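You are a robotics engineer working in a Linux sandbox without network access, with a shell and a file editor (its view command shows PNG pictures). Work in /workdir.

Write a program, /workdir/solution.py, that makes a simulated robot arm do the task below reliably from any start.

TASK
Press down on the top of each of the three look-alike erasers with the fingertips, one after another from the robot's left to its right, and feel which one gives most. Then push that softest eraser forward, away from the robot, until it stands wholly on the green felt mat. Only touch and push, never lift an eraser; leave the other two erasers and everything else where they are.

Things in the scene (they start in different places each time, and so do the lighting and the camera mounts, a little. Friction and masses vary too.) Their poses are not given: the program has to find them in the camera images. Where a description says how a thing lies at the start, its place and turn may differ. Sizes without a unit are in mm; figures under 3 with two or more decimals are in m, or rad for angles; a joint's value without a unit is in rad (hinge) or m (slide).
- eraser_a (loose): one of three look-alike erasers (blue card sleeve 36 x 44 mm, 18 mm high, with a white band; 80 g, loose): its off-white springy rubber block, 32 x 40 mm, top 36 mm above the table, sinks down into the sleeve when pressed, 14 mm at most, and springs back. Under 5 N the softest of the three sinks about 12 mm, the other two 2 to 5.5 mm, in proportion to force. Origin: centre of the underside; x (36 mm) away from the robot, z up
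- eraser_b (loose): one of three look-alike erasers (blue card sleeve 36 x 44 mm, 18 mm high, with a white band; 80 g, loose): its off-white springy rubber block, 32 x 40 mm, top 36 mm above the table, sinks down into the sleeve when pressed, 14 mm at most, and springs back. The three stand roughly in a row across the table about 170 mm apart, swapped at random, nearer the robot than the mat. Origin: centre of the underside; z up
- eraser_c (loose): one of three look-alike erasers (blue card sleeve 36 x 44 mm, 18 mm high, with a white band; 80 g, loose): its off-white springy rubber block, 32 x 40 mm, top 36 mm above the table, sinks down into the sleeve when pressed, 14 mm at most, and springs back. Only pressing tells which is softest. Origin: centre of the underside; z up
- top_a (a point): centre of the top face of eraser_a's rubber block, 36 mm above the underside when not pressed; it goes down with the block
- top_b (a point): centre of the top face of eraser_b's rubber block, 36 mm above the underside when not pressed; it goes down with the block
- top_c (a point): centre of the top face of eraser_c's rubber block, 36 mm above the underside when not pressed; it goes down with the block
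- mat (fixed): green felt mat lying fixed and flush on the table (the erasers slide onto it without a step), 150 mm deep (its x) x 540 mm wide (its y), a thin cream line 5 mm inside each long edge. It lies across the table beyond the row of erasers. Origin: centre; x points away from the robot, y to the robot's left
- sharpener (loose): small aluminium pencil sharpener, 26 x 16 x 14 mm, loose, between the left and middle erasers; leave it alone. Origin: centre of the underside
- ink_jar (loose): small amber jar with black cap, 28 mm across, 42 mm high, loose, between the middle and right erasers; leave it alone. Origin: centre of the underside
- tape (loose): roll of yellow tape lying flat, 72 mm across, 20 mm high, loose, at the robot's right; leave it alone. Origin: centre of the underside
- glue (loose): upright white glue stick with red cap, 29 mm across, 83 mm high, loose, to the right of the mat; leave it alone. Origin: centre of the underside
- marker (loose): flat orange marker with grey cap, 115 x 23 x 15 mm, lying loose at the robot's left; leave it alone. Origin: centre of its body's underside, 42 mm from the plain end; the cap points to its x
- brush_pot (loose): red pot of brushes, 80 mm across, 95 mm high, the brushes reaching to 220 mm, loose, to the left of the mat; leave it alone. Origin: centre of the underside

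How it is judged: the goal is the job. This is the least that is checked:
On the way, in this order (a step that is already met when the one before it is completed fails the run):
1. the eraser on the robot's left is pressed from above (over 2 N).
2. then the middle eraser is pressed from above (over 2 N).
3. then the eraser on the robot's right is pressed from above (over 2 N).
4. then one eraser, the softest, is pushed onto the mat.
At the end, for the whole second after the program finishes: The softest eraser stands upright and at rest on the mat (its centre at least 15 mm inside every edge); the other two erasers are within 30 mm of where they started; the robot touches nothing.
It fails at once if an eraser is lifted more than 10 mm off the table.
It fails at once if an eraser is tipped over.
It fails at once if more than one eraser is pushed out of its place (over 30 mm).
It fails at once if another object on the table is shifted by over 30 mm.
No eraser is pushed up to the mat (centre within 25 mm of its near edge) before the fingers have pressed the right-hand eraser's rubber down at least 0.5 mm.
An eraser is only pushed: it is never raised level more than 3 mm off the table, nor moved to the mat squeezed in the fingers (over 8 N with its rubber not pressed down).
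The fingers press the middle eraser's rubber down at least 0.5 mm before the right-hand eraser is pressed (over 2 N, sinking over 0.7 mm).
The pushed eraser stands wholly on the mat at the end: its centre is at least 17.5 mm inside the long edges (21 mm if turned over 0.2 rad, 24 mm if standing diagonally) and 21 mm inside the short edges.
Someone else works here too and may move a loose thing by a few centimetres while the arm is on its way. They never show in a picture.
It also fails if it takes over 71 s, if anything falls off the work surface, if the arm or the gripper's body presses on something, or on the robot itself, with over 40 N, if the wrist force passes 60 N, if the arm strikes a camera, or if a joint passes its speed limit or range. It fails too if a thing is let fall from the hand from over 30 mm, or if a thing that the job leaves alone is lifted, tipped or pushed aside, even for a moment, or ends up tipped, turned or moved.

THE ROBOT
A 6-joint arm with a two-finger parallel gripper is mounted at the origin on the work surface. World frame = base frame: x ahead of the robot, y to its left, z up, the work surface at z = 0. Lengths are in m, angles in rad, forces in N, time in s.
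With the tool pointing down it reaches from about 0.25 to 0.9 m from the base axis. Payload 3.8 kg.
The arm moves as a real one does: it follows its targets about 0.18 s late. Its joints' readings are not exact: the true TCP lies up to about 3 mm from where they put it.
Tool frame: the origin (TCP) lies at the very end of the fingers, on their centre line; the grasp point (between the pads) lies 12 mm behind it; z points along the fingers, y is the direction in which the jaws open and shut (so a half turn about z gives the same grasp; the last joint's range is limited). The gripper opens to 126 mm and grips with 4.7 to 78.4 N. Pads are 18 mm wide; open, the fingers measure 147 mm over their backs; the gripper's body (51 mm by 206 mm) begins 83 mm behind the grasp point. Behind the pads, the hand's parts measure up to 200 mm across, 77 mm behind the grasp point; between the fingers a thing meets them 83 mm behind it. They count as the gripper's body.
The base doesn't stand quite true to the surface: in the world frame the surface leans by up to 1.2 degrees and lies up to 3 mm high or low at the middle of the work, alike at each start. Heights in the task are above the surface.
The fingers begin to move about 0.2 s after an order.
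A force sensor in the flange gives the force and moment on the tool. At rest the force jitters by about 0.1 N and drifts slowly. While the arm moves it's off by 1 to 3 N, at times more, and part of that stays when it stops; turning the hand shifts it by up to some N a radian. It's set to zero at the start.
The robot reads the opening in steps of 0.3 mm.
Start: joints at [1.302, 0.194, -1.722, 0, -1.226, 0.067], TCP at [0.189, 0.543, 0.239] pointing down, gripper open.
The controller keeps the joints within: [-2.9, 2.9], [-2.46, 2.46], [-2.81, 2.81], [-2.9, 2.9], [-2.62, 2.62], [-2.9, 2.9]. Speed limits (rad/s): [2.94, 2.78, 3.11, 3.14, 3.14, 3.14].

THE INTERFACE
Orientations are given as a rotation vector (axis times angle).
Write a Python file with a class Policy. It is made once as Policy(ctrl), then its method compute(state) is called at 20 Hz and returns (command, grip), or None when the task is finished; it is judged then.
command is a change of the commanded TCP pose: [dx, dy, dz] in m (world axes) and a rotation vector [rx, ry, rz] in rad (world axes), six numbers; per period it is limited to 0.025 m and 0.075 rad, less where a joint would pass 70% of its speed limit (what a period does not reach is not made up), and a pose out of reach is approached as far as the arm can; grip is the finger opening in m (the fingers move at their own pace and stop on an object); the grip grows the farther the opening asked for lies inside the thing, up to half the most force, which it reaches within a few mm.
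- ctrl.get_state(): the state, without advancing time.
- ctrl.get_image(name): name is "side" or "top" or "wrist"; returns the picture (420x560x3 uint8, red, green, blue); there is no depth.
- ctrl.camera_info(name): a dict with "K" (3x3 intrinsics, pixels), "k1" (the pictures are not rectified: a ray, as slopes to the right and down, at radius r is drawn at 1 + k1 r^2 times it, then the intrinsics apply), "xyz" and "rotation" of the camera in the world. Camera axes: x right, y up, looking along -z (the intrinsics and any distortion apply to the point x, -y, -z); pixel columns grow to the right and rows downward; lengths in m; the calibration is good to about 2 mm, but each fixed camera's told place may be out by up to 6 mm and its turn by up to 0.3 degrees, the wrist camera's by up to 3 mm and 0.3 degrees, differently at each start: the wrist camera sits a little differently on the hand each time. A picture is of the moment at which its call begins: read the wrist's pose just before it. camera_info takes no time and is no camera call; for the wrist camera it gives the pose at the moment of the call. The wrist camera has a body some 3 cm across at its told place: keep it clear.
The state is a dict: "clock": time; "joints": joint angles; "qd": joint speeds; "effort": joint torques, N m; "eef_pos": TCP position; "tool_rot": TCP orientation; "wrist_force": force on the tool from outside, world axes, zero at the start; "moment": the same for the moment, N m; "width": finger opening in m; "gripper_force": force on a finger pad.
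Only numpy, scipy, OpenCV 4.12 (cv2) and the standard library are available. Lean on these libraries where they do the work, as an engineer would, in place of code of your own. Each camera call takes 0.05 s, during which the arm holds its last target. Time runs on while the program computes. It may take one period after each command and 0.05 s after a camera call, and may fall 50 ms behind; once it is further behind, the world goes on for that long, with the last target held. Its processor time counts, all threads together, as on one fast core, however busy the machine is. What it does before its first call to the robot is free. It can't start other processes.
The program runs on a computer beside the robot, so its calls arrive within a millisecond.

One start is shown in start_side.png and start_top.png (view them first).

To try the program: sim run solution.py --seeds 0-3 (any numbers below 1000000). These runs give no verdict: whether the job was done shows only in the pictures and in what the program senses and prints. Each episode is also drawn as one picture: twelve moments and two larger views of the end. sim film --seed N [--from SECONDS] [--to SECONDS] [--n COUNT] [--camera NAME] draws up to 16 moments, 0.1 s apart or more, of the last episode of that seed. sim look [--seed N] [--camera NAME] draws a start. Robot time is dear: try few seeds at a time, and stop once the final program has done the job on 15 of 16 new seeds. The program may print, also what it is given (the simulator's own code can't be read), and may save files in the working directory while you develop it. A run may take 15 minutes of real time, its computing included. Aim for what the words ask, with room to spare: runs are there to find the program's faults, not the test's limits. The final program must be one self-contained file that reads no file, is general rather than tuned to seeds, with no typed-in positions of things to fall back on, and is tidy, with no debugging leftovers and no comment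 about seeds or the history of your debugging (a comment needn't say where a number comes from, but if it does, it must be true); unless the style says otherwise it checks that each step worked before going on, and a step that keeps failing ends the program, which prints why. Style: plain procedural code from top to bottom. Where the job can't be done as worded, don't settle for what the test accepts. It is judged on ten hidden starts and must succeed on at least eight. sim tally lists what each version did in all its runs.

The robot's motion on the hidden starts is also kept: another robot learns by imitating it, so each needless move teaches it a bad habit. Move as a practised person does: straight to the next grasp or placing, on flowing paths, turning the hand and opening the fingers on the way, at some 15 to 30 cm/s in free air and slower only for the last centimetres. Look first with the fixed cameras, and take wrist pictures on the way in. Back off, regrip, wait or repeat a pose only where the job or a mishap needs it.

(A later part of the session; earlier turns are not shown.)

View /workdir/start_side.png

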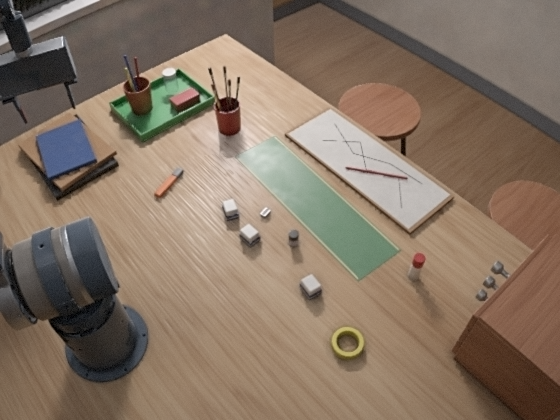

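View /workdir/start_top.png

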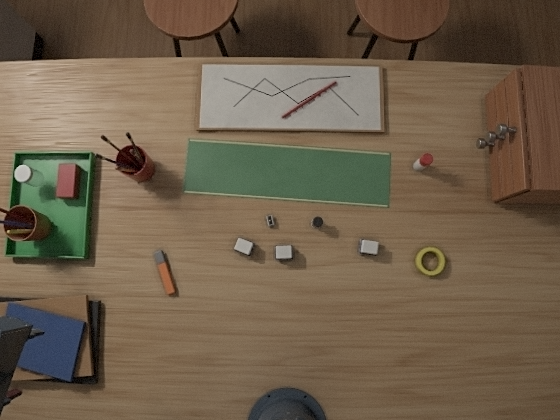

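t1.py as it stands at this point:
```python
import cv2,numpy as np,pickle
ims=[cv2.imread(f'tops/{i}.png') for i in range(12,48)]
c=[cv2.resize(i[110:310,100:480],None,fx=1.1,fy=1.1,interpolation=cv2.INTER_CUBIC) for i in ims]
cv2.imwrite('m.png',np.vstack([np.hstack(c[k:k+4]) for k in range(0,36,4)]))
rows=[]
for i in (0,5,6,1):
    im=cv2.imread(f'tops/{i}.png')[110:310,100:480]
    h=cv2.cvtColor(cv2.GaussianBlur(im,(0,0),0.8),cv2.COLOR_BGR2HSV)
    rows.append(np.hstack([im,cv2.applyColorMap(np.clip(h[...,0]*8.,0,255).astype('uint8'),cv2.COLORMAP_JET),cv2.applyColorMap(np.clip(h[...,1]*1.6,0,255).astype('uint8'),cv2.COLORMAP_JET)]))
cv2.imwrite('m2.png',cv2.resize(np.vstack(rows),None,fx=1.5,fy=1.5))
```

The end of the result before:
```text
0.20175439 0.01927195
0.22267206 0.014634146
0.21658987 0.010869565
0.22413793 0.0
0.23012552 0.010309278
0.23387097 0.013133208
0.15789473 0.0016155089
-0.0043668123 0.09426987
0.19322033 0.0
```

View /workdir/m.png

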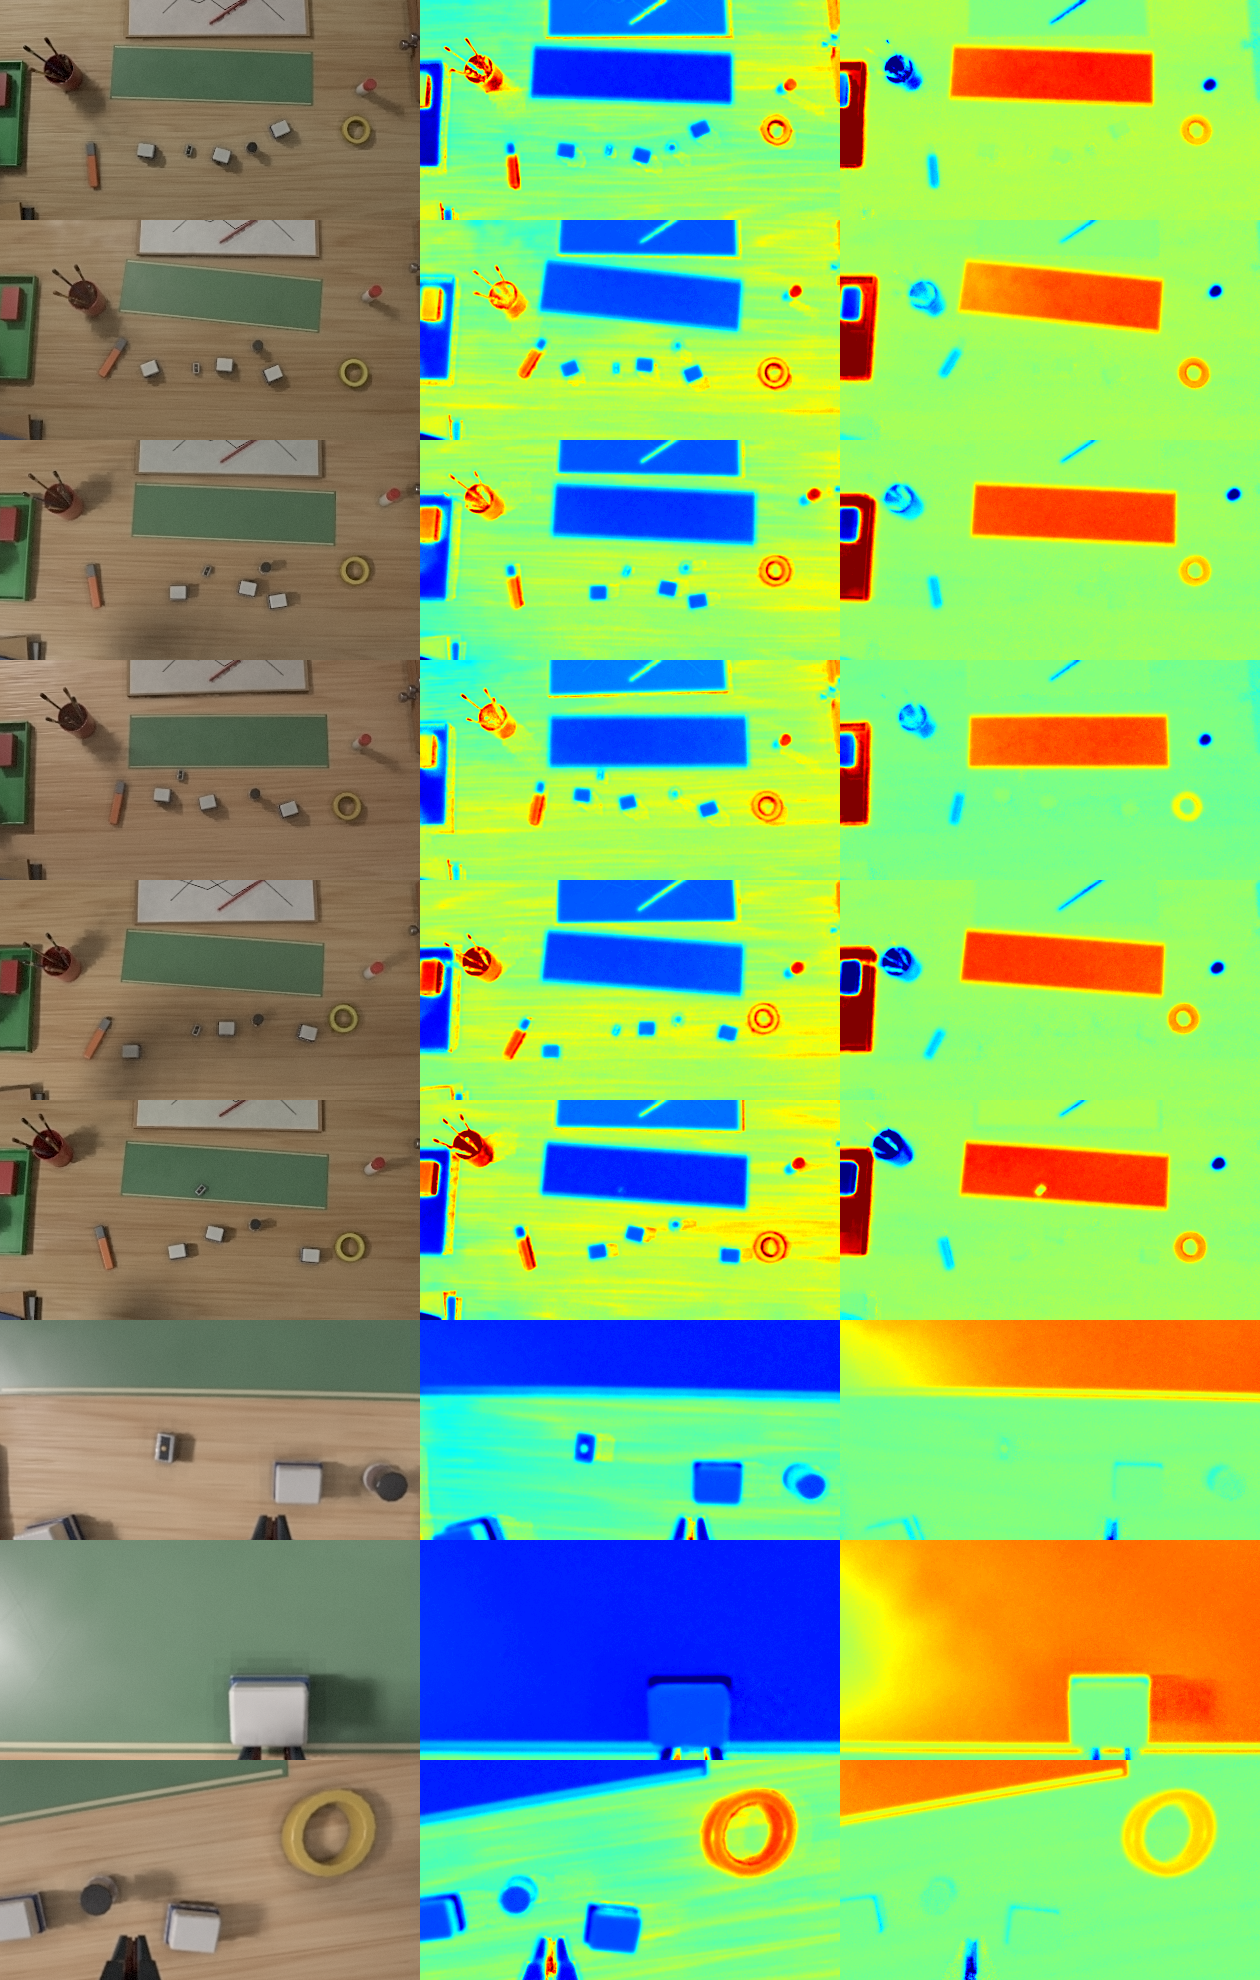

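```bash
cd /workdir; cat > solution.py <<'E'
"""Press three erasers from left to right, then push the softest onto the mat.

The top camera gives the layout; wrist pictures taken on the way keep it up to
date. A flat pose is (x, y, yaw) and a hand pose is (x, y, z, yaw), with the tool
pointing down and the wrist camera on the side that yaw points to.
"""
from types import SimpleNamespace

import cv2
import numpy as np
from scipy.optimize import least_squares, linear_sum_assignment
from scipy.spatial.transform import Rotation

# Sizes of things, m.
SLEEVE_HALF, SLEEVE_TOP = np.array([0.018, 0.022]), 0.018
RUBBER_HALF, RUBBER_TOP = np.array([0.016, 0.020]), 0.036
MAT_HALF = np.array([0.075, 0.270])
JAR_TOP = 0.042
POT_TOP, BRUSH_RADIUS = 0.095, 0.055
FINGER_HALF = 0.009
HAND_HALF = np.array([0.026, 0.103])

# Motion.
PERIOD = 0.05
STEP_LIMIT = np.array([0.025, 0.025, 0.025, 0.075])
FREE_SPEED, TURN_SPEED, ACCELERATION = 0.27, 0.9, 0.7
TRAVEL_HEIGHT = 0.052           # the fingertips move sideways only above this
STEPS_PER_PICTURE = 5
TRIES = 3

# Pressing.
PRESS_OPENING, PRESS_SPEED, PRESS_FORCE = 0.002, 0.02, 3.0
RELEASE_SPEED = 0.05
CLEARLY_SOFTER = 1.4            # least ratio of the two lowest stiffnesses

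# Pushing, with the fingertips apart so that they hold the eraser's heading.
PUSH_OPENING, PUSH_HEIGHT, PUSH_SPEED, TOUCH_SPEED = 0.018, 0.009, 0.11, 0.05
PUSH_OFFSET = SLEEVE_HALF[0] + FINGER_HALF
LANDING_GAP = 0.011
TURN_RADIUS, MAX_SIDESLIP = 0.07, 0.25
GOAL_DEPTH = 0.060              # of the eraser's centre inside the mat's near edge
LEAST_INSET = 0.036             # half the sleeve's diagonal and a margin
BUMP_FORCE = 8.0

# Map of the table: rows along x, columns along y.
CELL, MAP_ORIGIN, MAP_SHAPE = 0.002, np.array([0.15, -0.55]), (375, 550)


class Failure(Exception):
    """A step could not be done; the text says why."""


# ---------------------------------------------------------------- geometry

def to_world(pose, points):
    """Points (n, 2) given in the frame of flat poses (..., 3), as (..., n, 2)."""
    x, y, yaw = np.moveaxis(np.asarray(pose), -1, 0)[..., None]
    u, v = np.asarray(points).T
    cos, sin = np.cos(yaw), np.sin(yaw)
    return np.stack([x + cos * u - sin * v, y + sin * u + cos * v], axis=-1)


def to_local(pose, points):
    """World points (..., 2) in the frame of one flat pose."""
    cos, sin = np.cos(pose[2]), np.sin(pose[2])
    return (points - pose[:2]) @ np.array([[cos, -sin], [sin, cos]])


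def corners(half):
    return np.array([[1, 1], [1, -1], [-1, -1], [-1, 1]]) * half


def box_distance(points, half):
    """Signed distance of points from a centred rectangle, negative inside."""
    beyond = np.abs(points) - half
    u, v = beyond[..., 0], beyond[..., 1]
    return np.hypot(np.maximum(u, 0), np.maximum(v, 0)) + np.minimum(np.maximum(u, v), 0)


def hand_pose(state):
    forward = Rotation.from_rotvec(state["tool_rot"]).apply([1, 0, 0])
    return np.r_[state["eef_pos"], np.arctan2(forward[1], forward[0])]


def to_cells(points):
    """World points as map (column, row)."""
    return np.rint((points - MAP_ORIGIN) / CELL).astype(np.int32)[..., ::-1].copy()


# ---------------------------------------------------------------- pictures

def take_picture(ctrl, name):
    info = ctrl.camera_info(name)
    image = ctrl.get_image(name)
    axes = Rotation.from_rotvec(info["rotation"]).as_matrix() * [1, -1, -1]
    view = SimpleNamespace(K=info["K"], distortion=np.array([info["k1"], 0, 0, 0]),
                           xyz=np.asarray(info["xyz"]), axes=axes)
    red, green, blue = cv2.split(cv2.GaussianBlur(image.astype(np.float32) + 4, (0, 0), 0.8))
    # Colour ratios hardly change in shadow. Both are taken relative to the wood.
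    warmth = (red - blue) / (red + blue)
    greenness = (2 * green - red - blue) / (2 * green + red + blue)
    wood = warmth[::4, ::4] > 0.1
    wood_warmth, wood_greenness = 0.2, 0.0
    if wood.mean() > 0.05:
        wood_warmth = float(np.median(warmth[::4, ::4][wood]))
        wood_greenness = float(np.median(greenness[::4, ::4][wood]))
    view.warmth = warmth / wood_warmth                      # wood 1, mat and grey 0
    view.greenness = (greenness - wood_greenness) / 0.11    # mat 1, wood and grey 0
    view.brightness = green / float(np.median(green[:280:4, ::4]))
    view.open = np.ones(image.shape[:2], np.uint8)          # 0 where the hand is in the way
    return view


def on_plane(view, pixels, z):
    """Where the pixels' rays meet the level z, or each of the levels z (k, 1, 1)."""
    pixels = np.asarray(pixels, float).reshape(-1, 1, 2)
    slopes = cv2.undistortPoints(pixels, view.K, view.distortion).reshape(-1, 2)
    rays = np.c_[slopes, np.ones(len(slopes))] @ view.axes.T
    return view.xyz[:2] + rays[:, :2] / rays[:, 2:] * (z - view.xyz[2])


def blank_out(view, mask, pose, *slices):
    """Clear in the mask the convex solid through level slices (half sizes, z)."""
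    points = np.vstack([np.c_[to_world(pose, corners(half)), np.full(4, z)] for half, z in slices])
    points = (points - view.xyz) @ view.axes
    if np.all(np.hypot(points[:, 0], points[:, 1]) < 2 * points[:, 2]):
        pixels = cv2.projectPoints(points, np.zeros(3), np.zeros(3), view.K, view.distortion)[0]
        cv2.fillConvexPoly(mask, cv2.convexHull(np.rint(pixels).astype(np.int32)), 0)


def hide_hand(view, state):
    x, y, z, yaw = hand_pose(state)
    gap = state["width"] / 2
    blank_out(view, view.open, (x, y, yaw),
              ([0.013, gap + 0.013], z - 0.002), ([0.016, gap + 0.022], z + 0.085))
    view.open[280:] = 0         # the gripper's body fills the bottom third


def outlines(mask, mode=cv2.RETR_EXTERNAL):
    found = cv2.findContours(mask.astype(np.uint8), mode, cv2.CHAIN_APPROX_NONE)[0]
    return [outline[:, 0] for outline in found if len(outline) >= 10]


def area(points):
    return cv2.contourArea(points.astype(np.float32))


def grey_things(view):
    """Mask of what is grey or blue against the wood or the mat."""
    tint = np.where(view.open, view.warmth + view.greenness, 1).astype(np.float32)
    size = int(0.08 * view.K[0, 0] / view.xyz[2] / 4) | 1
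    coarse = cv2.resize(np.minimum(tint, 1), None, fx=0.25, fy=0.25, interpolation=cv2.INTER_AREA)
    coarse = cv2.morphologyEx(coarse, cv2.MORPH_CLOSE, np.ones((size, size), np.uint8))
    background = cv2.resize(coarse, tint.shape[::-1])
    contrast = cv2.morphologyEx(tint, cv2.MORPH_GRADIENT, np.ones((5, 5), np.uint8))
    # Glare is grey too, but fades out without an edge.
    sharp = [outline for outline in outlines(tint < 0.65 * background)
             if np.mean(contrast[outline[:, 1], outline[:, 0]]) > 0.22]
    return cv2.drawContours(np.zeros_like(view.open), sharp, -1, 1, cv2.FILLED)


def fit_eraser(view, outline, ground):
    """The pose at which an eraser's silhouette matches the outline, or None."""
    flat = on_plane(view, outline, ground + 0.024)
    if not 800e-6 < area(flat) < 4500e-6:
        return None
    stride = max(1, len(outline) // 60)
    spacing = np.linalg.norm(flat[::stride] - np.roll(flat[::stride], 1, axis=0), axis=1)
    unhidden = cv2.erode(view.open, np.ones((5, 5), np.uint8), borderValue=0)
    outline = outline[::stride]
    real = unhidden[outline[:, 1], outline[:, 0]] > 0
    if real.sum() < 20:
        return None
    levels = np.linspace(0, RUBBER_TOP, 13)[:, None, None]
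    halves = np.where(levels > SLEEVE_TOP + 1e-6, RUBBER_HALF, SLEEVE_HALF)
    points = on_plane(view, outline[real], ground + levels)
    tolerance = max(0.0018, 1.1 * view.xyz[2] / view.K[0, 0])

    def misfit(pose):
        return box_distance(to_local(pose, points), halves).min(axis=0) / tolerance

    guesses = [np.r_[flat.mean(axis=0), yaw] for yaw in np.linspace(-0.75, 0.75, 7)]
    guess = min(guesses, key=lambda pose: np.abs(misfit(pose)).sum())
    fit = least_squares(misfit, guess, loss="cauchy", x_scale=[0.01, 0.01, 0.4],
                        ftol=1e-3, max_nfev=15)
    matched = spacing[real][np.abs(fit.fun) < 1].sum()
    return fit.x if matched > 0.095 and np.mean(fit.fun < -1.3) < 0.12 else None


def find_erasers(view, grey, ground):
    poses = [fit_eraser(view, outline, ground) for outline in outlines(grey)]
    return [pose for pose in poses if pose is not None]


def find_mat(view):
    green = ((view.greenness > 0.45) & (view.warmth < 0.7)).astype(np.uint8)
    for outline in outlines(cv2.morphologyEx(green, cv2.MORPH_CLOSE, np.ones((5, 5), np.uint8))):
        centre, size, angle = cv2.minAreaRect(on_plane(view, outline, 0).astype(np.float32))
        if np.allclose(sorted(size), 2 * MAT_HALF, atol=0.025):
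            return np.r_[centre, (np.radians(angle) + np.pi / 4) % (np.pi / 2) - np.pi / 4]
    return None


def find_pot(view, mat):
    """Centre of the brush pot: the big red thing nearest to the mat's left end."""
    red = cv2.morphologyEx((view.greenness < -0.35).astype(np.uint8), cv2.MORPH_CLOSE,
                           np.ones((7, 7), np.uint8))
    red = cv2.morphologyEx(red, cv2.MORPH_OPEN, np.ones((13, 13), np.uint8))
    shapes = [on_plane(view, outline, POT_TOP / 2) for outline in outlines(red)]
    centres = [shape.mean(axis=0) for shape in shapes if area(shape) > 2500e-6]
    left_end = to_world(mat, [[0, MAT_HALF[1]]])[0]
    near = [centre for centre in centres if np.linalg.norm(centre - left_end) < 0.28]
    return min(near, key=lambda centre: np.linalg.norm(centre - left_end), default=None)


def update_map(scene, view, grey):
    """Redraw the things other than erasers in the part of the map that is in view."""
    seen = view.open.copy()
    margin = 0.004 + view.xyz[2] / view.K[0, 0] * 2
    for eraser in scene.erasers:
        blank_out(view, seen, eraser.pose, (SLEEVE_HALF + margin, eraser.ground),
                  (SLEEVE_HALF + margin, eraser.ground + RUBBER_TOP))
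    red = view.greenness < -0.4
    yellow = (view.greenness > 0.3) & (view.warmth > 1.25)
    speck = np.ones((3, 3), np.uint8)
    things = cv2.morphologyEx((grey | red | yellow) & seen, cv2.MORPH_OPEN, speck)
    # The jar's glass looks like the wood, so its black cap is drawn where it stands.
    size = int(0.013 * view.K[0, 0] / view.xyz[2])
    caps = cv2.morphologyEx(grey & seen & (view.brightness < 0.62), cv2.MORPH_OPEN,
                            np.ones((size, size), np.uint8))
    for mask, mode, height, value in ((seen, cv2.RETR_LIST, 0, 0), (things, cv2.RETR_EXTERNAL, 0, 1),
                                      (caps, cv2.RETR_EXTERNAL, JAR_TOP, 1)):
        shapes = [to_cells(on_plane(view, outline[::2], scene.ground + height))
                  for outline in outlines(mask, mode)]
        cv2.fillPoly(scene.map, shapes, value)


def survey(ctrl):
    """The mat, the erasers from left to right and the clutter, from the top camera."""
    for _ in range(TRIES):
        view = take_picture(ctrl, "top")
        mat = find_mat(view)
        if mat is None:
            problem = "the top camera does not show the mat"
            continue
        grey = grey_things(view)
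        row = to_world(mat, [[-0.24, 0]])[0]
        poses = [pose for pose in find_erasers(view, grey, 0.0)
                 if np.all(np.abs(pose[:2] - row) < [0.21, MAT_HALF[1] + 0.09])]
        if len(poses) != 3:
            problem = f"the top camera shows {len(poses)} erasers in front of the mat, not 3"
            continue
        erasers = [SimpleNamespace(name=name, pose=pose, surveyed=pose, ground=0.0, seen_at=-np.inf)
                   for name, pose in zip(("left", "middle", "right"),
                                         sorted(poses, key=lambda pose: -pose[1]))]
        scene = SimpleNamespace(mat=mat, erasers=erasers, pot=find_pot(view, mat), ground=0.0,
                                map=np.zeros(MAP_SHAPE, np.uint8))
        update_map(scene, view, grey)
        return scene
    raise Failure(problem)


def glance(arm, scene):
    """Take a wrist picture and bring the erasers' poses and the map up to date."""
    state = arm.ctrl.get_state()
    view = take_picture(arm.ctrl, "wrist")
    hide_hand(view, state)
    grey = grey_things(view)
    poses = find_erasers(view, grey, scene.ground)
    if poses:
        shift = np.array([[np.linalg.norm(pose[:2] - eraser.pose[:2]) for pose in poses]
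                          for eraser in scene.erasers])
        for i, j in zip(*linear_sum_assignment(np.minimum(shift, 0.08))):
            if shift[i, j] < 0.08:
                scene.erasers[i].pose, scene.erasers[i].seen_at = poses[j], state["clock"]
    update_map(scene, view, grey)


# ---------------------------------------------------------------- moving

def order(arm, target):
    """The command that moves the hand's target to the given pose."""
    step = target - arm.target
    step /= max(1.0, np.linalg.norm(step[:3]) / STEP_LIMIT[0], abs(step[3]) / STEP_LIMIT[3])
    arm.target = arm.target + step
    return np.r_[step[:3], 0, 0, step[3]], arm.opening


def leg(start, end, speed):
    """A straight stretch of route. A route's rows are (x, y, z, yaw, top speed)."""
    return np.c_[np.linspace(start, end, 10), np.full(10, speed)]


def arc(start, end, end_speed):
    """A stretch that rises from a low start and comes down upright on its end."""
    rise = np.clip(0.33 * np.linalg.norm(end[:2] - start[:2]), 0.012, 0.06)
    top = end[2] + rise
    u = np.linspace(0, 1, 50)[:, None]
    points = ((1 - u) ** 3 * start + 3 * u * (1 - u) ** 2 * np.r_[start[:2], max(top, start[2]), start[3]]
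              + 3 * u ** 2 * (1 - u) * np.r_[end[:2], top, end[3]] + u ** 3 * end)
    return np.c_[points, np.r_[np.full(49, FREE_SPEED), end_speed]]


def follow(arm, scene, make_route, trouble=lambda: None):
    """Run along a route, which is made anew after each wrist picture on the way.

    Returns None at its end, or the first complaint of trouble().
    """
    def point(route, index):
        return np.array([np.interp(index, np.arange(len(route)), column) for column in route.T[:4]])

    route, index, steps = make_route(), 0.0, 0
    stray = arm.target - route[0, :4]       # left over when the route shifts; fades out
    while index < len(route) - 1 or np.linalg.norm(stray[:3]) > 0.001:
        # A picture holds the target for a period; the steps around it share that period.
        steps += 1
        phase = steps % STEPS_PER_PICTURE
        dt = PERIOD * (1.5 if phase == 0 or phase == STEPS_PER_PICTURE - 1 else 1)
        if phase == 0:
            glance(arm, scene)
            route = make_route()
            stray = arm.target - point(route, index)
        complaint = trouble()
        if complaint:
            arm.speed = 0.0
            return complaint

        lengths = np.linalg.norm(np.diff(route[:, :3], axis=0), axis=1) + 1e-9
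        along = np.r_[0, np.cumsum(lengths)]
        turn_limit = TURN_SPEED * lengths / (np.abs(np.diff(route[:, 3])) + 1e-12)
        limits = np.minimum(route[:, 4], np.r_[turn_limit, np.inf])
        here = np.interp(index, np.arange(len(route)), along)
        to_go = np.maximum(along[int(index):] - here - arm.speed * dt / 2, 0)
        allowed = np.sqrt(limits[int(index):] ** 2 + 2 * ACCELERATION * to_go).min()
        off = np.linalg.norm(stray[:3])
        if off > 0.006 and along[-1] - here < 3 * off:
            allowed = min(allowed, max(0.02, arm.speed - 2 * ACCELERATION * dt))
        arm.speed = min(allowed, arm.speed + ACCELERATION * dt)
        index = np.interp(here + arm.speed * dt, along, np.arange(len(route)))
        stray = stray * (1 - dt * min(6.0, 0.1 / (off + 1e-9)))
        yield order(arm, point(route, index) + stray)
    return None


def hop(arm, scene, eraser, goal, end_speed):
    """Fly to goal(), a hand pose at travel height that moves with the eraser."""
    start = arm.target.copy()
    released = np.r_[start[:2], max(start[2], scene.ground + RUBBER_TOP), start[3]]
    clear = np.r_[start[:2], max(start[2], scene.ground + TRAVEL_HEIGHT), start[3]]
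    rise = np.vstack([leg(start, released, RELEASE_SPEED), leg(released, clear, FREE_SPEED)])
    yield from follow(arm, scene, lambda: np.vstack([rise, arc(clear, goal(), end_speed)]))
    if arm.state["clock"] - eraser.seen_at < 0.9:
        return
    # Not seen on the way in: look from higher up and farther back.
    for _ in range(TRIES):
        start = arm.target.copy()
        lookout = goal() + [-0.04, 0, 0.06, 0]
        lookout[2] = max(lookout[2], start[2])
        yield from follow(arm, scene, lambda: arc(start, lookout, 0.03))
        yield from follow(arm, scene, lambda: arc(lookout, goal(), end_speed))
        if arm.state["clock"] - eraser.seen_at < 1.5:
            return
    raise Failure(f"the wrist camera does not show the {eraser.name} eraser")


# ---------------------------------------------------------------- pressing

def fit_spring(heights, forces):
    """Height of first contact and stiffness, with the sensor's offset left free."""
    fits = []
    for top in heights.min() + np.arange(0.001, 0.018, 0.00025):
        model = np.c_[np.ones(len(heights)), np.maximum(top - heights, 0)]
        offset, stiffness = np.linalg.lstsq(model, forces, rcond=None)[0]
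        fits.append((np.sum((model @ [offset, stiffness] - forces) ** 2), top, stiffness))
    return min(fits)[1:]


def feel(arm, floor):
    """Sink until the fingertips bear a steady force; returns fit_spring(), or None."""
    heights, forces = [], []
    held = 0
    while held < 4 or np.mean(forces[-2:]) - np.median(forces[:-held]) < PRESS_FORCE:
        if held >= 4:
            held = 0
        if held or (forces and forces[-1] - np.median(forces) > PRESS_FORCE):
            held += 1           # the lagging arm comes to rest on its target
        elif arm.target[2] < floor:
            return None
        yield order(arm, arm.target - [0, 0, 0 if held else PRESS_SPEED * PERIOD, 0])
        heights.append(arm.state["eef_pos"][2])
        forces.append(arm.state["wrist_force"][2])
    return fit_spring(np.array(heights), np.array(forces))


def press(arm, scene, eraser):
    """Press one eraser and note its stiffness and the table's height beneath it."""
    def above():
        # On the left the hand stays turned outward, which keeps it off the brush pot.
        x, y = eraser.pose[:2]
        return np.array([x, y, scene.ground + TRAVEL_HEIGHT, max(np.arctan2(y, x), 0.0)])

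    for _ in range(TRIES):
        yield from hop(arm, scene, eraser, above, PRESS_SPEED)
        eraser.camera_error = eraser.pose[:2] - eraser.surveyed[:2]
        spring = yield from feel(arm, scene.ground + 0.012)
        arm.speed = 0.0
        if spring and abs(spring[0] - RUBBER_TOP - scene.ground) < 0.013 and 200 < spring[1] < 5000:
            scene.ground = eraser.ground = spring[0] - RUBBER_TOP
            eraser.stiffness = spring[1]
            print(f"{eraser.name} eraser: gives {5000 / eraser.stiffness:.1f} mm under 5 N")
            return
    raise Failure(f"the fingertips did not feel the {eraser.name} eraser's rubber")


# ---------------------------------------------------------------- pushing

def inset(mat, points):
    """How far points lie inside the mat's nearest edge."""
    return -box_distance(to_local(mat, points), MAT_HALF)


def clearance_map(scene, pushed):
    """Distance from each cell to the nearest thing other than the pushed eraser."""
    taken = scene.map.copy()
    cv2.fillConvexPoly(taken, to_cells(to_world(pushed.pose, corners(SLEEVE_HALF + 0.004))), 0)
    for eraser in scene.erasers:
        if eraser is not pushed:
            cv2.fillConvexPoly(taken, to_cells(to_world(eraser.pose, corners(SLEEVE_HALF))), 1)
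    return cv2.distanceTransform(1 - taken, cv2.DIST_L2, 5) * CELL


def clearance(distances, poses, tail=0.0):
    """Free room around the eraser at flat poses and the fingers, tail farther behind it."""
    front, side = SLEEVE_HALF
    back = -PUSH_OFFSET - FINGER_HALF - tail
    rim = [(x, y) for x in np.linspace(back, front, 4) for y in (-side, side)]
    rim += [(x, y) for x in (back, front) for y in (-side / 3, side / 3)]
    cells = to_cells(to_world(poses, rim))
    return distances[np.clip(cells[..., 1], 0, MAP_SHAPE[0] - 1),
                     np.clip(cells[..., 0], 0, MAP_SHAPE[1] - 1)].min(axis=-1)


def plan_push(scene, eraser):
    """The eraser's flat poses along the most direct push that keeps clear of everything.

    Each candidate steers for one heading over a first stretch and then for another,
    no more sharply than the eraser will follow the two fingertips.
    """
    distances = clearance_map(scene, eraser)
    if clearance(distances, eraser.pose, LANDING_GAP) < CELL:
        raise Failure(f"there is no room for the fingers behind the {eraser.name} eraser")
    first, stretch, second = (grid.ravel() for grid in np.meshgrid(
        scene.mat[2] + np.linspace(-0.75, 0.75, 13), [0.04, 0.07, 0.11, 0.16],
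        scene.mat[2] + np.linspace(-0.5, 0.5, 5)))
    step = 0.006
    tracks = [np.tile(eraser.pose, (len(first), 1))]
    for travelled in np.arange(0, 0.42, step):
        yaw = tracks[-1][:, 2]
        error = np.where(travelled < stretch, first, second) - yaw
        course = yaw + np.clip(error, -MAX_SIDESLIP, MAX_SIDESLIP)
        turn = np.clip(error / 0.035, -1 / TURN_RADIUS, 1 / TURN_RADIUS)
        tracks.append(tracks[-1] + step * np.c_[np.cos(course), np.sin(course), turn])
    tracks = np.stack(tracks, axis=1)

    # Each track ends, and then stands still, where it is deep enough on the mat.
    there = to_local(scene.mat, tracks[..., :2])[..., 0] >= GOAL_DEPTH - MAT_HALF[0]
    last = np.where(there.any(axis=1), np.maximum(there.argmax(axis=1), 3), tracks.shape[1] - 1)
    count = np.arange(last.max() + 1)
    tracks = np.take_along_axis(tracks, np.minimum(count, last[:, None])[..., None], axis=1)

    room = clearance(distances, tracks)
    final_inset = inset(scene.mat, tracks[:, -1, :2])
    pot_room = np.full(len(tracks), np.inf)
    if scene.pot is not None:
        flank = to_world(tracks[:, ::3], corners(HAND_HALF)[[0, 3]] - [PUSH_OFFSET, 0])
        pot_room = np.linalg.norm(flank - scene.pot, axis=-1).min(axis=(1, 2)) - BRUSH_RADIUS
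    tight = np.maximum(0.025 - room, 0) * (count <= last[:, None])
    cost = (step * last + 0.02 * np.abs(np.diff(tracks[..., 2], axis=1)).sum(axis=1)
            + 6 * tight.max(axis=1) + 0.3 * tight.sum(axis=1)
            + 5 * np.maximum(0.055 - final_inset, 0) + 4 * np.maximum(0.035 - pot_room, 0))
    cost[(room.min(axis=1) < CELL) | (final_inset < LEAST_INSET) | (pot_room < 0)] = np.inf
    best = np.argmin(cost)
    if np.isinf(cost[best]):
        raise Failure(f"there is no clear way to the mat for the {eraser.name} eraser")
    return tracks[best, :last[best] + 1]


def behind(pose, gap, z):
    """Hand pose with the fingers the given gap behind an eraser at the flat pose."""
    return np.r_[to_world(pose, [[-PUSH_OFFSET - gap, 0]])[0], z, pose[2]]


def push(arm, scene, eraser):
    """Come down behind the eraser, push it to the mat and draw back.

    Returns None if it ends on the mat, else what went wrong.
    """
    scene.ground = max(scene.ground, eraser.ground)
    yield from hop(arm, scene, eraser,
                   lambda: behind(eraser.pose, LANDING_GAP, scene.ground + TRAVEL_HEIGHT), 0.1)
    scene.ground = eraser.ground
    track = plan_push(scene, eraser)
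    low = eraser.ground + PUSH_HEIGHT
    landing = behind(track[0], LANDING_GAP, low)
    touching = np.array([behind(pose, 0, low) for pose in track])
    route = np.vstack([leg(arm.target, landing, 0.12), leg(landing, touching[0], TOUCH_SPEED),
                       np.c_[touching, np.r_[np.full(len(track) - 1, PUSH_SPEED), 0.02]]])
    resting_force = arm.state["wrist_force"]
    checked_at = eraser.seen_at

    def trouble():
        nonlocal checked_at
        if np.linalg.norm(arm.state["wrist_force"] - resting_force) > BUMP_FORCE:
            return "the fingers ran into something"
        x, y, _, yaw = hand_pose(arm.state)
        carried = np.r_[to_world((x, y, yaw), [[PUSH_OFFSET, 0]])[0], yaw]
        moving = to_local(track[0], carried[:2])[0] > 0
        if eraser.seen_at > checked_at:
            checked_at = eraser.seen_at
            expected = carried if moving else track[0]
            if np.linalg.norm(eraser.pose[:2] - expected[:2]) > 0.010:
                return "the eraser is not in front of the fingers"
            nearest = np.linalg.norm(track[:, :2] - expected[:2], axis=1).argmin()
            if clearance(clearance_map(scene, eraser), track[nearest:]).min() == 0:
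                return "something stands in the way"
        elif moving:
            eraser.pose = carried
        return None

    complaint = yield from follow(arm, scene, lambda: route, trouble)

    stop = arm.target.copy()
    free = np.r_[to_world(stop[[0, 1, 3]], [[-0.008, 0]])[0], stop[2] + 0.003, stop[3]]
    if np.linalg.norm(stop[:2] - landing[:2]) < 0.008:
        free[:2] = stop[:2]
    above = np.r_[free[:2], eraser.ground + TRAVEL_HEIGHT + 0.02, free[3]]
    way_out = np.vstack([leg(stop, free, TOUCH_SPEED), leg(free, above, 0.2)])
    way_out[-1, 4] = 0.02
    arm.speed, released_at = 0.0, arm.state["clock"]
    yield from follow(arm, scene, lambda: way_out)
    glance(arm, scene)
    if eraser.seen_at < released_at + 0.2:
        return "the eraser was not seen after the push"
    if inset(scene.mat, eraser.pose[:2]) < LEAST_INSET - 0.003:
        return complaint or "the eraser is not wholly on the mat"
    return None


# ---------------------------------------------------------------- the job

def job(arm):
    scene = survey(arm.ctrl)

    for _ in range(2):
        for eraser in scene.erasers:
            yield from press(arm, scene, eraser)
        softest, next_softest, _ = sorted(scene.erasers, key=lambda eraser: eraser.stiffness)
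        if next_softest.stiffness > CLEARLY_SOFTER * softest.stiffness:
            break
    else:
        raise Failure("no eraser is clearly the softest")

    # With the arm on the right the top camera sees whether the pot has been moved.
    pot = find_pot(take_picture(arm.ctrl, "top"), scene.mat)
    scene.pot = scene.pot if pot is None else pot
    # The erasers, seen by both cameras, show by how much the top camera misplaces the mat.
    error = np.median([eraser.camera_error for eraser in scene.erasers], axis=0)
    scene.mat[:2] += np.clip(error, -0.012, 0.012)

    arm.opening = PUSH_OPENING
    for _ in range(TRIES):
        complaint = yield from push(arm, scene, softest)
        if complaint is None:
            print(f"the {softest.name} eraser is the softest and stands with its centre "
                  f"{1000 * inset(scene.mat, softest.pose[:2]):.0f} mm inside the mat")
            return
        print(f"push: {complaint}")
    raise Failure(f"the {softest.name} eraser could not be pushed onto the mat")


class Policy:
    def __init__(self, ctrl):
        state = ctrl.get_state()
        self.arm = SimpleNamespace(ctrl=ctrl, state=state, target=hand_pose(state), speed=0.0,
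                                   opening=PRESS_OPENING)
        self.commands = job(self.arm)

    def compute(self, state):
        self.arm.state = state
        try:
            return next(self.commands, None)
        except Failure as failure:
            print(f"stopped: {failure}")
            return None
E
cat > t5.py <<'E'
import cv2,numpy as np,pickle,time,sys
import solution as S
cv2.setNumThreads(1)
info=pickle.load(open('d/start0.pkl','rb'))['top'][0]
class C:
    def __init__(s,i,im,st=None): s.i=i;s.im=im;s.st=st
    def camera_info(s,n): return s.i
    def get_image(s,n): return s.im
    def get_state(s): return s.st
def draw(sc,tracks=()):
    m=cv2.cvtColor(sc.map*150,cv2.COLOR_GRAY2BGR)
    cv2.polylines(m,[S.to_cells(S.to_world(sc.mat,S.corners(S.MAT_HALF)))],True,(0,255,0))
    for e in sc.erasers: cv2.polylines(m,[S.to_cells(S.to_world(e.pose,S.corners(S.SLEEVE_HALF)))],True,(255,200,0))
    if sc.pot is not None: cv2.circle(m,tuple(S.to_cells(sc.pot).tolist()),27,(0,0,255))
    for t in tracks:
        cv2.polylines(m,[S.to_cells(t[:,:2])],False,(0,255,255))
        cv2.polylines(m,[S.to_cells(S.to_world(t[-1],S.corners(S.SLEEVE_HALF)))],True,(0,255,255))
    return np.ascontiguousarray(m[::-1,::-1])
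if __name__=='__main__':
  out=[]
  for i in range(48):
    im=cv2.imread(f'tops/{i}.png')[...,::-1].copy()
    t=time.time()
    try: sc=S.survey(C(info,im))
    except S.Failure as f: print(i,f); continue
    t1=time.time(); tr=[]; r=[]
    for e in sc.erasers:
        try:
            tr.append(S.plan_push(sc,e)); d=S.clearance_map(sc,e); r.append((int(1000*S.clearance(d,tr[-1]).min()),int(1000*S.clearance(d,e.pose,.011)),int(1000*S.inset(sc.mat,tr[-1][-1,:2]))))
        except S.Failure as f: print(i,f)
    print(i,f'{t1-t:.3f} {(time.time()-t1)/3:.3f}',r,sc.pot)
    m=draw(sc,tr)[50:300,0:500]; cv2.putText(m,str(i),(5,240),0,.7,(255,255,255)); out.append(cv2.resize(m,None,fx=.66,fy=.66,interpolation=cv2.INTER_AREA))
  while len(out)%6: out.append(out[0]*0)
  cv2.imwrite('m.png',np.vstack([np.hstack(out[k:k+6]) for k in range(0,len(out),6)]))
E
python3 t5.py
```

View /workdir/m.png

```text
0 0.043 0.012 [(18, 42, 60), (36, 38, 61), (39, 39, 56)] [0.73320863 0.41334154]
1 0.046 0.010 [(46, 46, 60), (25, 23, 62), (38, 40, 60)] [0.64928421 0.33960684]
2 the top camera shows 2 erasers in front of the mat, not 3
3 the top camera shows 2 erasers in front of the mat, not 3
4 0.043 0.012 [(51, 52, 63), (29, 46, 63), (25, 37, 62)] [0.705192   0.36453587]
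5 0.039 0.011 [(75, 75, 61), (32, 34, 60), (52, 53, 60)] [0.65617963 0.3971182 ]
6 the top camera shows 2 erasers in front of the mat, not 3
7 0.038 0.012 [(24, 41, 63), (31, 41, 64), (43, 44, 57)] [0.72833919 0.3675138 ]
8 0.038 0.012 [(37, 37, 60), (61, 62, 61), (55, 57, 61)] [0.69145308 0.4599822 ]
9 the top camera shows 1 erasers in front of the mat, not 3
10 the top camera shows 2 erasers in front of the mat, not 3
11 the top camera shows 1 erasers in front of the mat, not 3
12 0.031 0.013 [(58, 85, 60), (27, 77, 61), (56, 85, 55)] [0.73181903 0.3652504 ]
13 0.058 0.013 [(42, 49, 61), (26, 38, 60), (35, 28, 57)] [0.60053423 0.42930474]
14 0.041 0.012 [(52, 53, 62), (26, 28, 63), (66, 72, 62)] [0.70273828 0.4120307 ]
15 0.044 0.013 [(50, 59, 65), (42, 42, 63), (15, 55, 61)] [0.64272096 0.33398231]
16 0.041 0.013 [(30, 30, 61), (48, 48, 60), (33, 34, 60)] [0.6825526  0.40225433]
17 0.038 0.014 [(37, 49, 63), (21, 31, 61), (23, 31, 61)] [0.68719722 0.39773609]
18 0.057 0.012 [(48, 48, 60), (32, 32, 61), (68, 70, 61)] [0.64544498 0.37825338]
19 0.046 0.011 [(34, 37, 60), (30, 30, 60), (55, 56, 58)] [0.68786403 0.41818867]
20 0.042 0.011 [(37, 28, 65), (25, 19, 64), (42, 43, 60)] [0.63754831 0.42254429]
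21 0.039 0.012 [(56, 57, 60), (40, 43, 60), (46, 45, 60)] [0.62707707 0.38955937]
22 0.039 0.012 [(50, 48, 57), (31, 32, 63), (66, 66, 64)] [0.64561966 0.39760525]
23 0.041 0.012 [(74, 82, 62), (55, 54, 60), (42, 42, 58)] [0.66855873 0.42245717]
24 0.047 0.013 [(8, 32, 62), (32, 32, 62), (46, 66, 60)] [0.61423428 0.38115482]
25 the top camera shows 0 erasers in front of the mat, not 3
26 the top camera shows 2 erasers in front of the mat, not 3
27 0.049 0.012 [(63, 63, 60), (33, 23, 61), (78, 78, 63)] [0.69535139 0.39681415]
28 0.048 0.011 [(102, 104, 60), (30, 30, 60), (40, 37, 57)] [0.68060656 0.39162937]
29 0.037 0.010 [(11, 4, 60), (42, 70, 60), (28, 68, 63)] [0.61138546 0.36733788]
30 0.038 0.012 [(32, 37, 61), (49, 49, 63), (28, 60, 63)] [0.59395794 0.42340143]
31 0.046 0.013 [(30, 30, 60), (52, 48, 60), (47, 79, 60)] [0.65137027 0.42344836]
32 the top camera shows 2 erasers in front of the mat, not 3
33 0.036 0.013 [(48, 51, 60), (25, 38, 61), (44, 44, 61)] [0.721595   0.42840556]
34 the top camera shows 1 erasers in front of the mat, not 3
35 0.041 0.012 [(95, 93, 57), (21, 17, 61), (43, 41, 60)] [0.64183843 0.37619998]
36 0.037 0.011 [(54, 55, 60), (30, 30, 60), (4, 31, 60)] [0.72205225 0.42932349]
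37 0.047 0.014 [(32, 87, 62), (52, 52, 60), (32, 34, 57)] [0.67844235 0.35211599]
38 0.039 0.013 [(24, 35, 60), (46, 47, 60), (48, 50, 58)] [0.71332957 0.33791838]
39 0.040 0.012 [(23, 24, 60), (40, 53, 60), (66, 68, 61)] [0.66098594 0.42854211]
40 the top camera shows 2 erasers in front of the mat, not 3
41 the top camera shows 1 erasers in front of the mat, not 3
42 0.038 0.013 [(86, 87, 59), (41, 41, 62), (25, 35, 60)] [0.67824765 0.42972357]
43 0.030 0.012 [(27, 40, 55), (41, 53, 62), (62, 62, 60)] [0.63106274 0.38629662]
44 0.054 0.011 [(36, 36, 60), (36, 37, 64), (54, 54, 61)] [0.64830215 0.41483382]
45 0.037 0.011 [(70, 70, 60), (60, 61, 60), (65, 57, 64)] [0.61102454 0.38933477]
46 the top camera shows 2 erasers in front of the mat, not 3
47 0.045 0.012 [(49, 52, 60), (48, 48, 64), (30, 23, 60)] [0.66224205 0.42419872]
```

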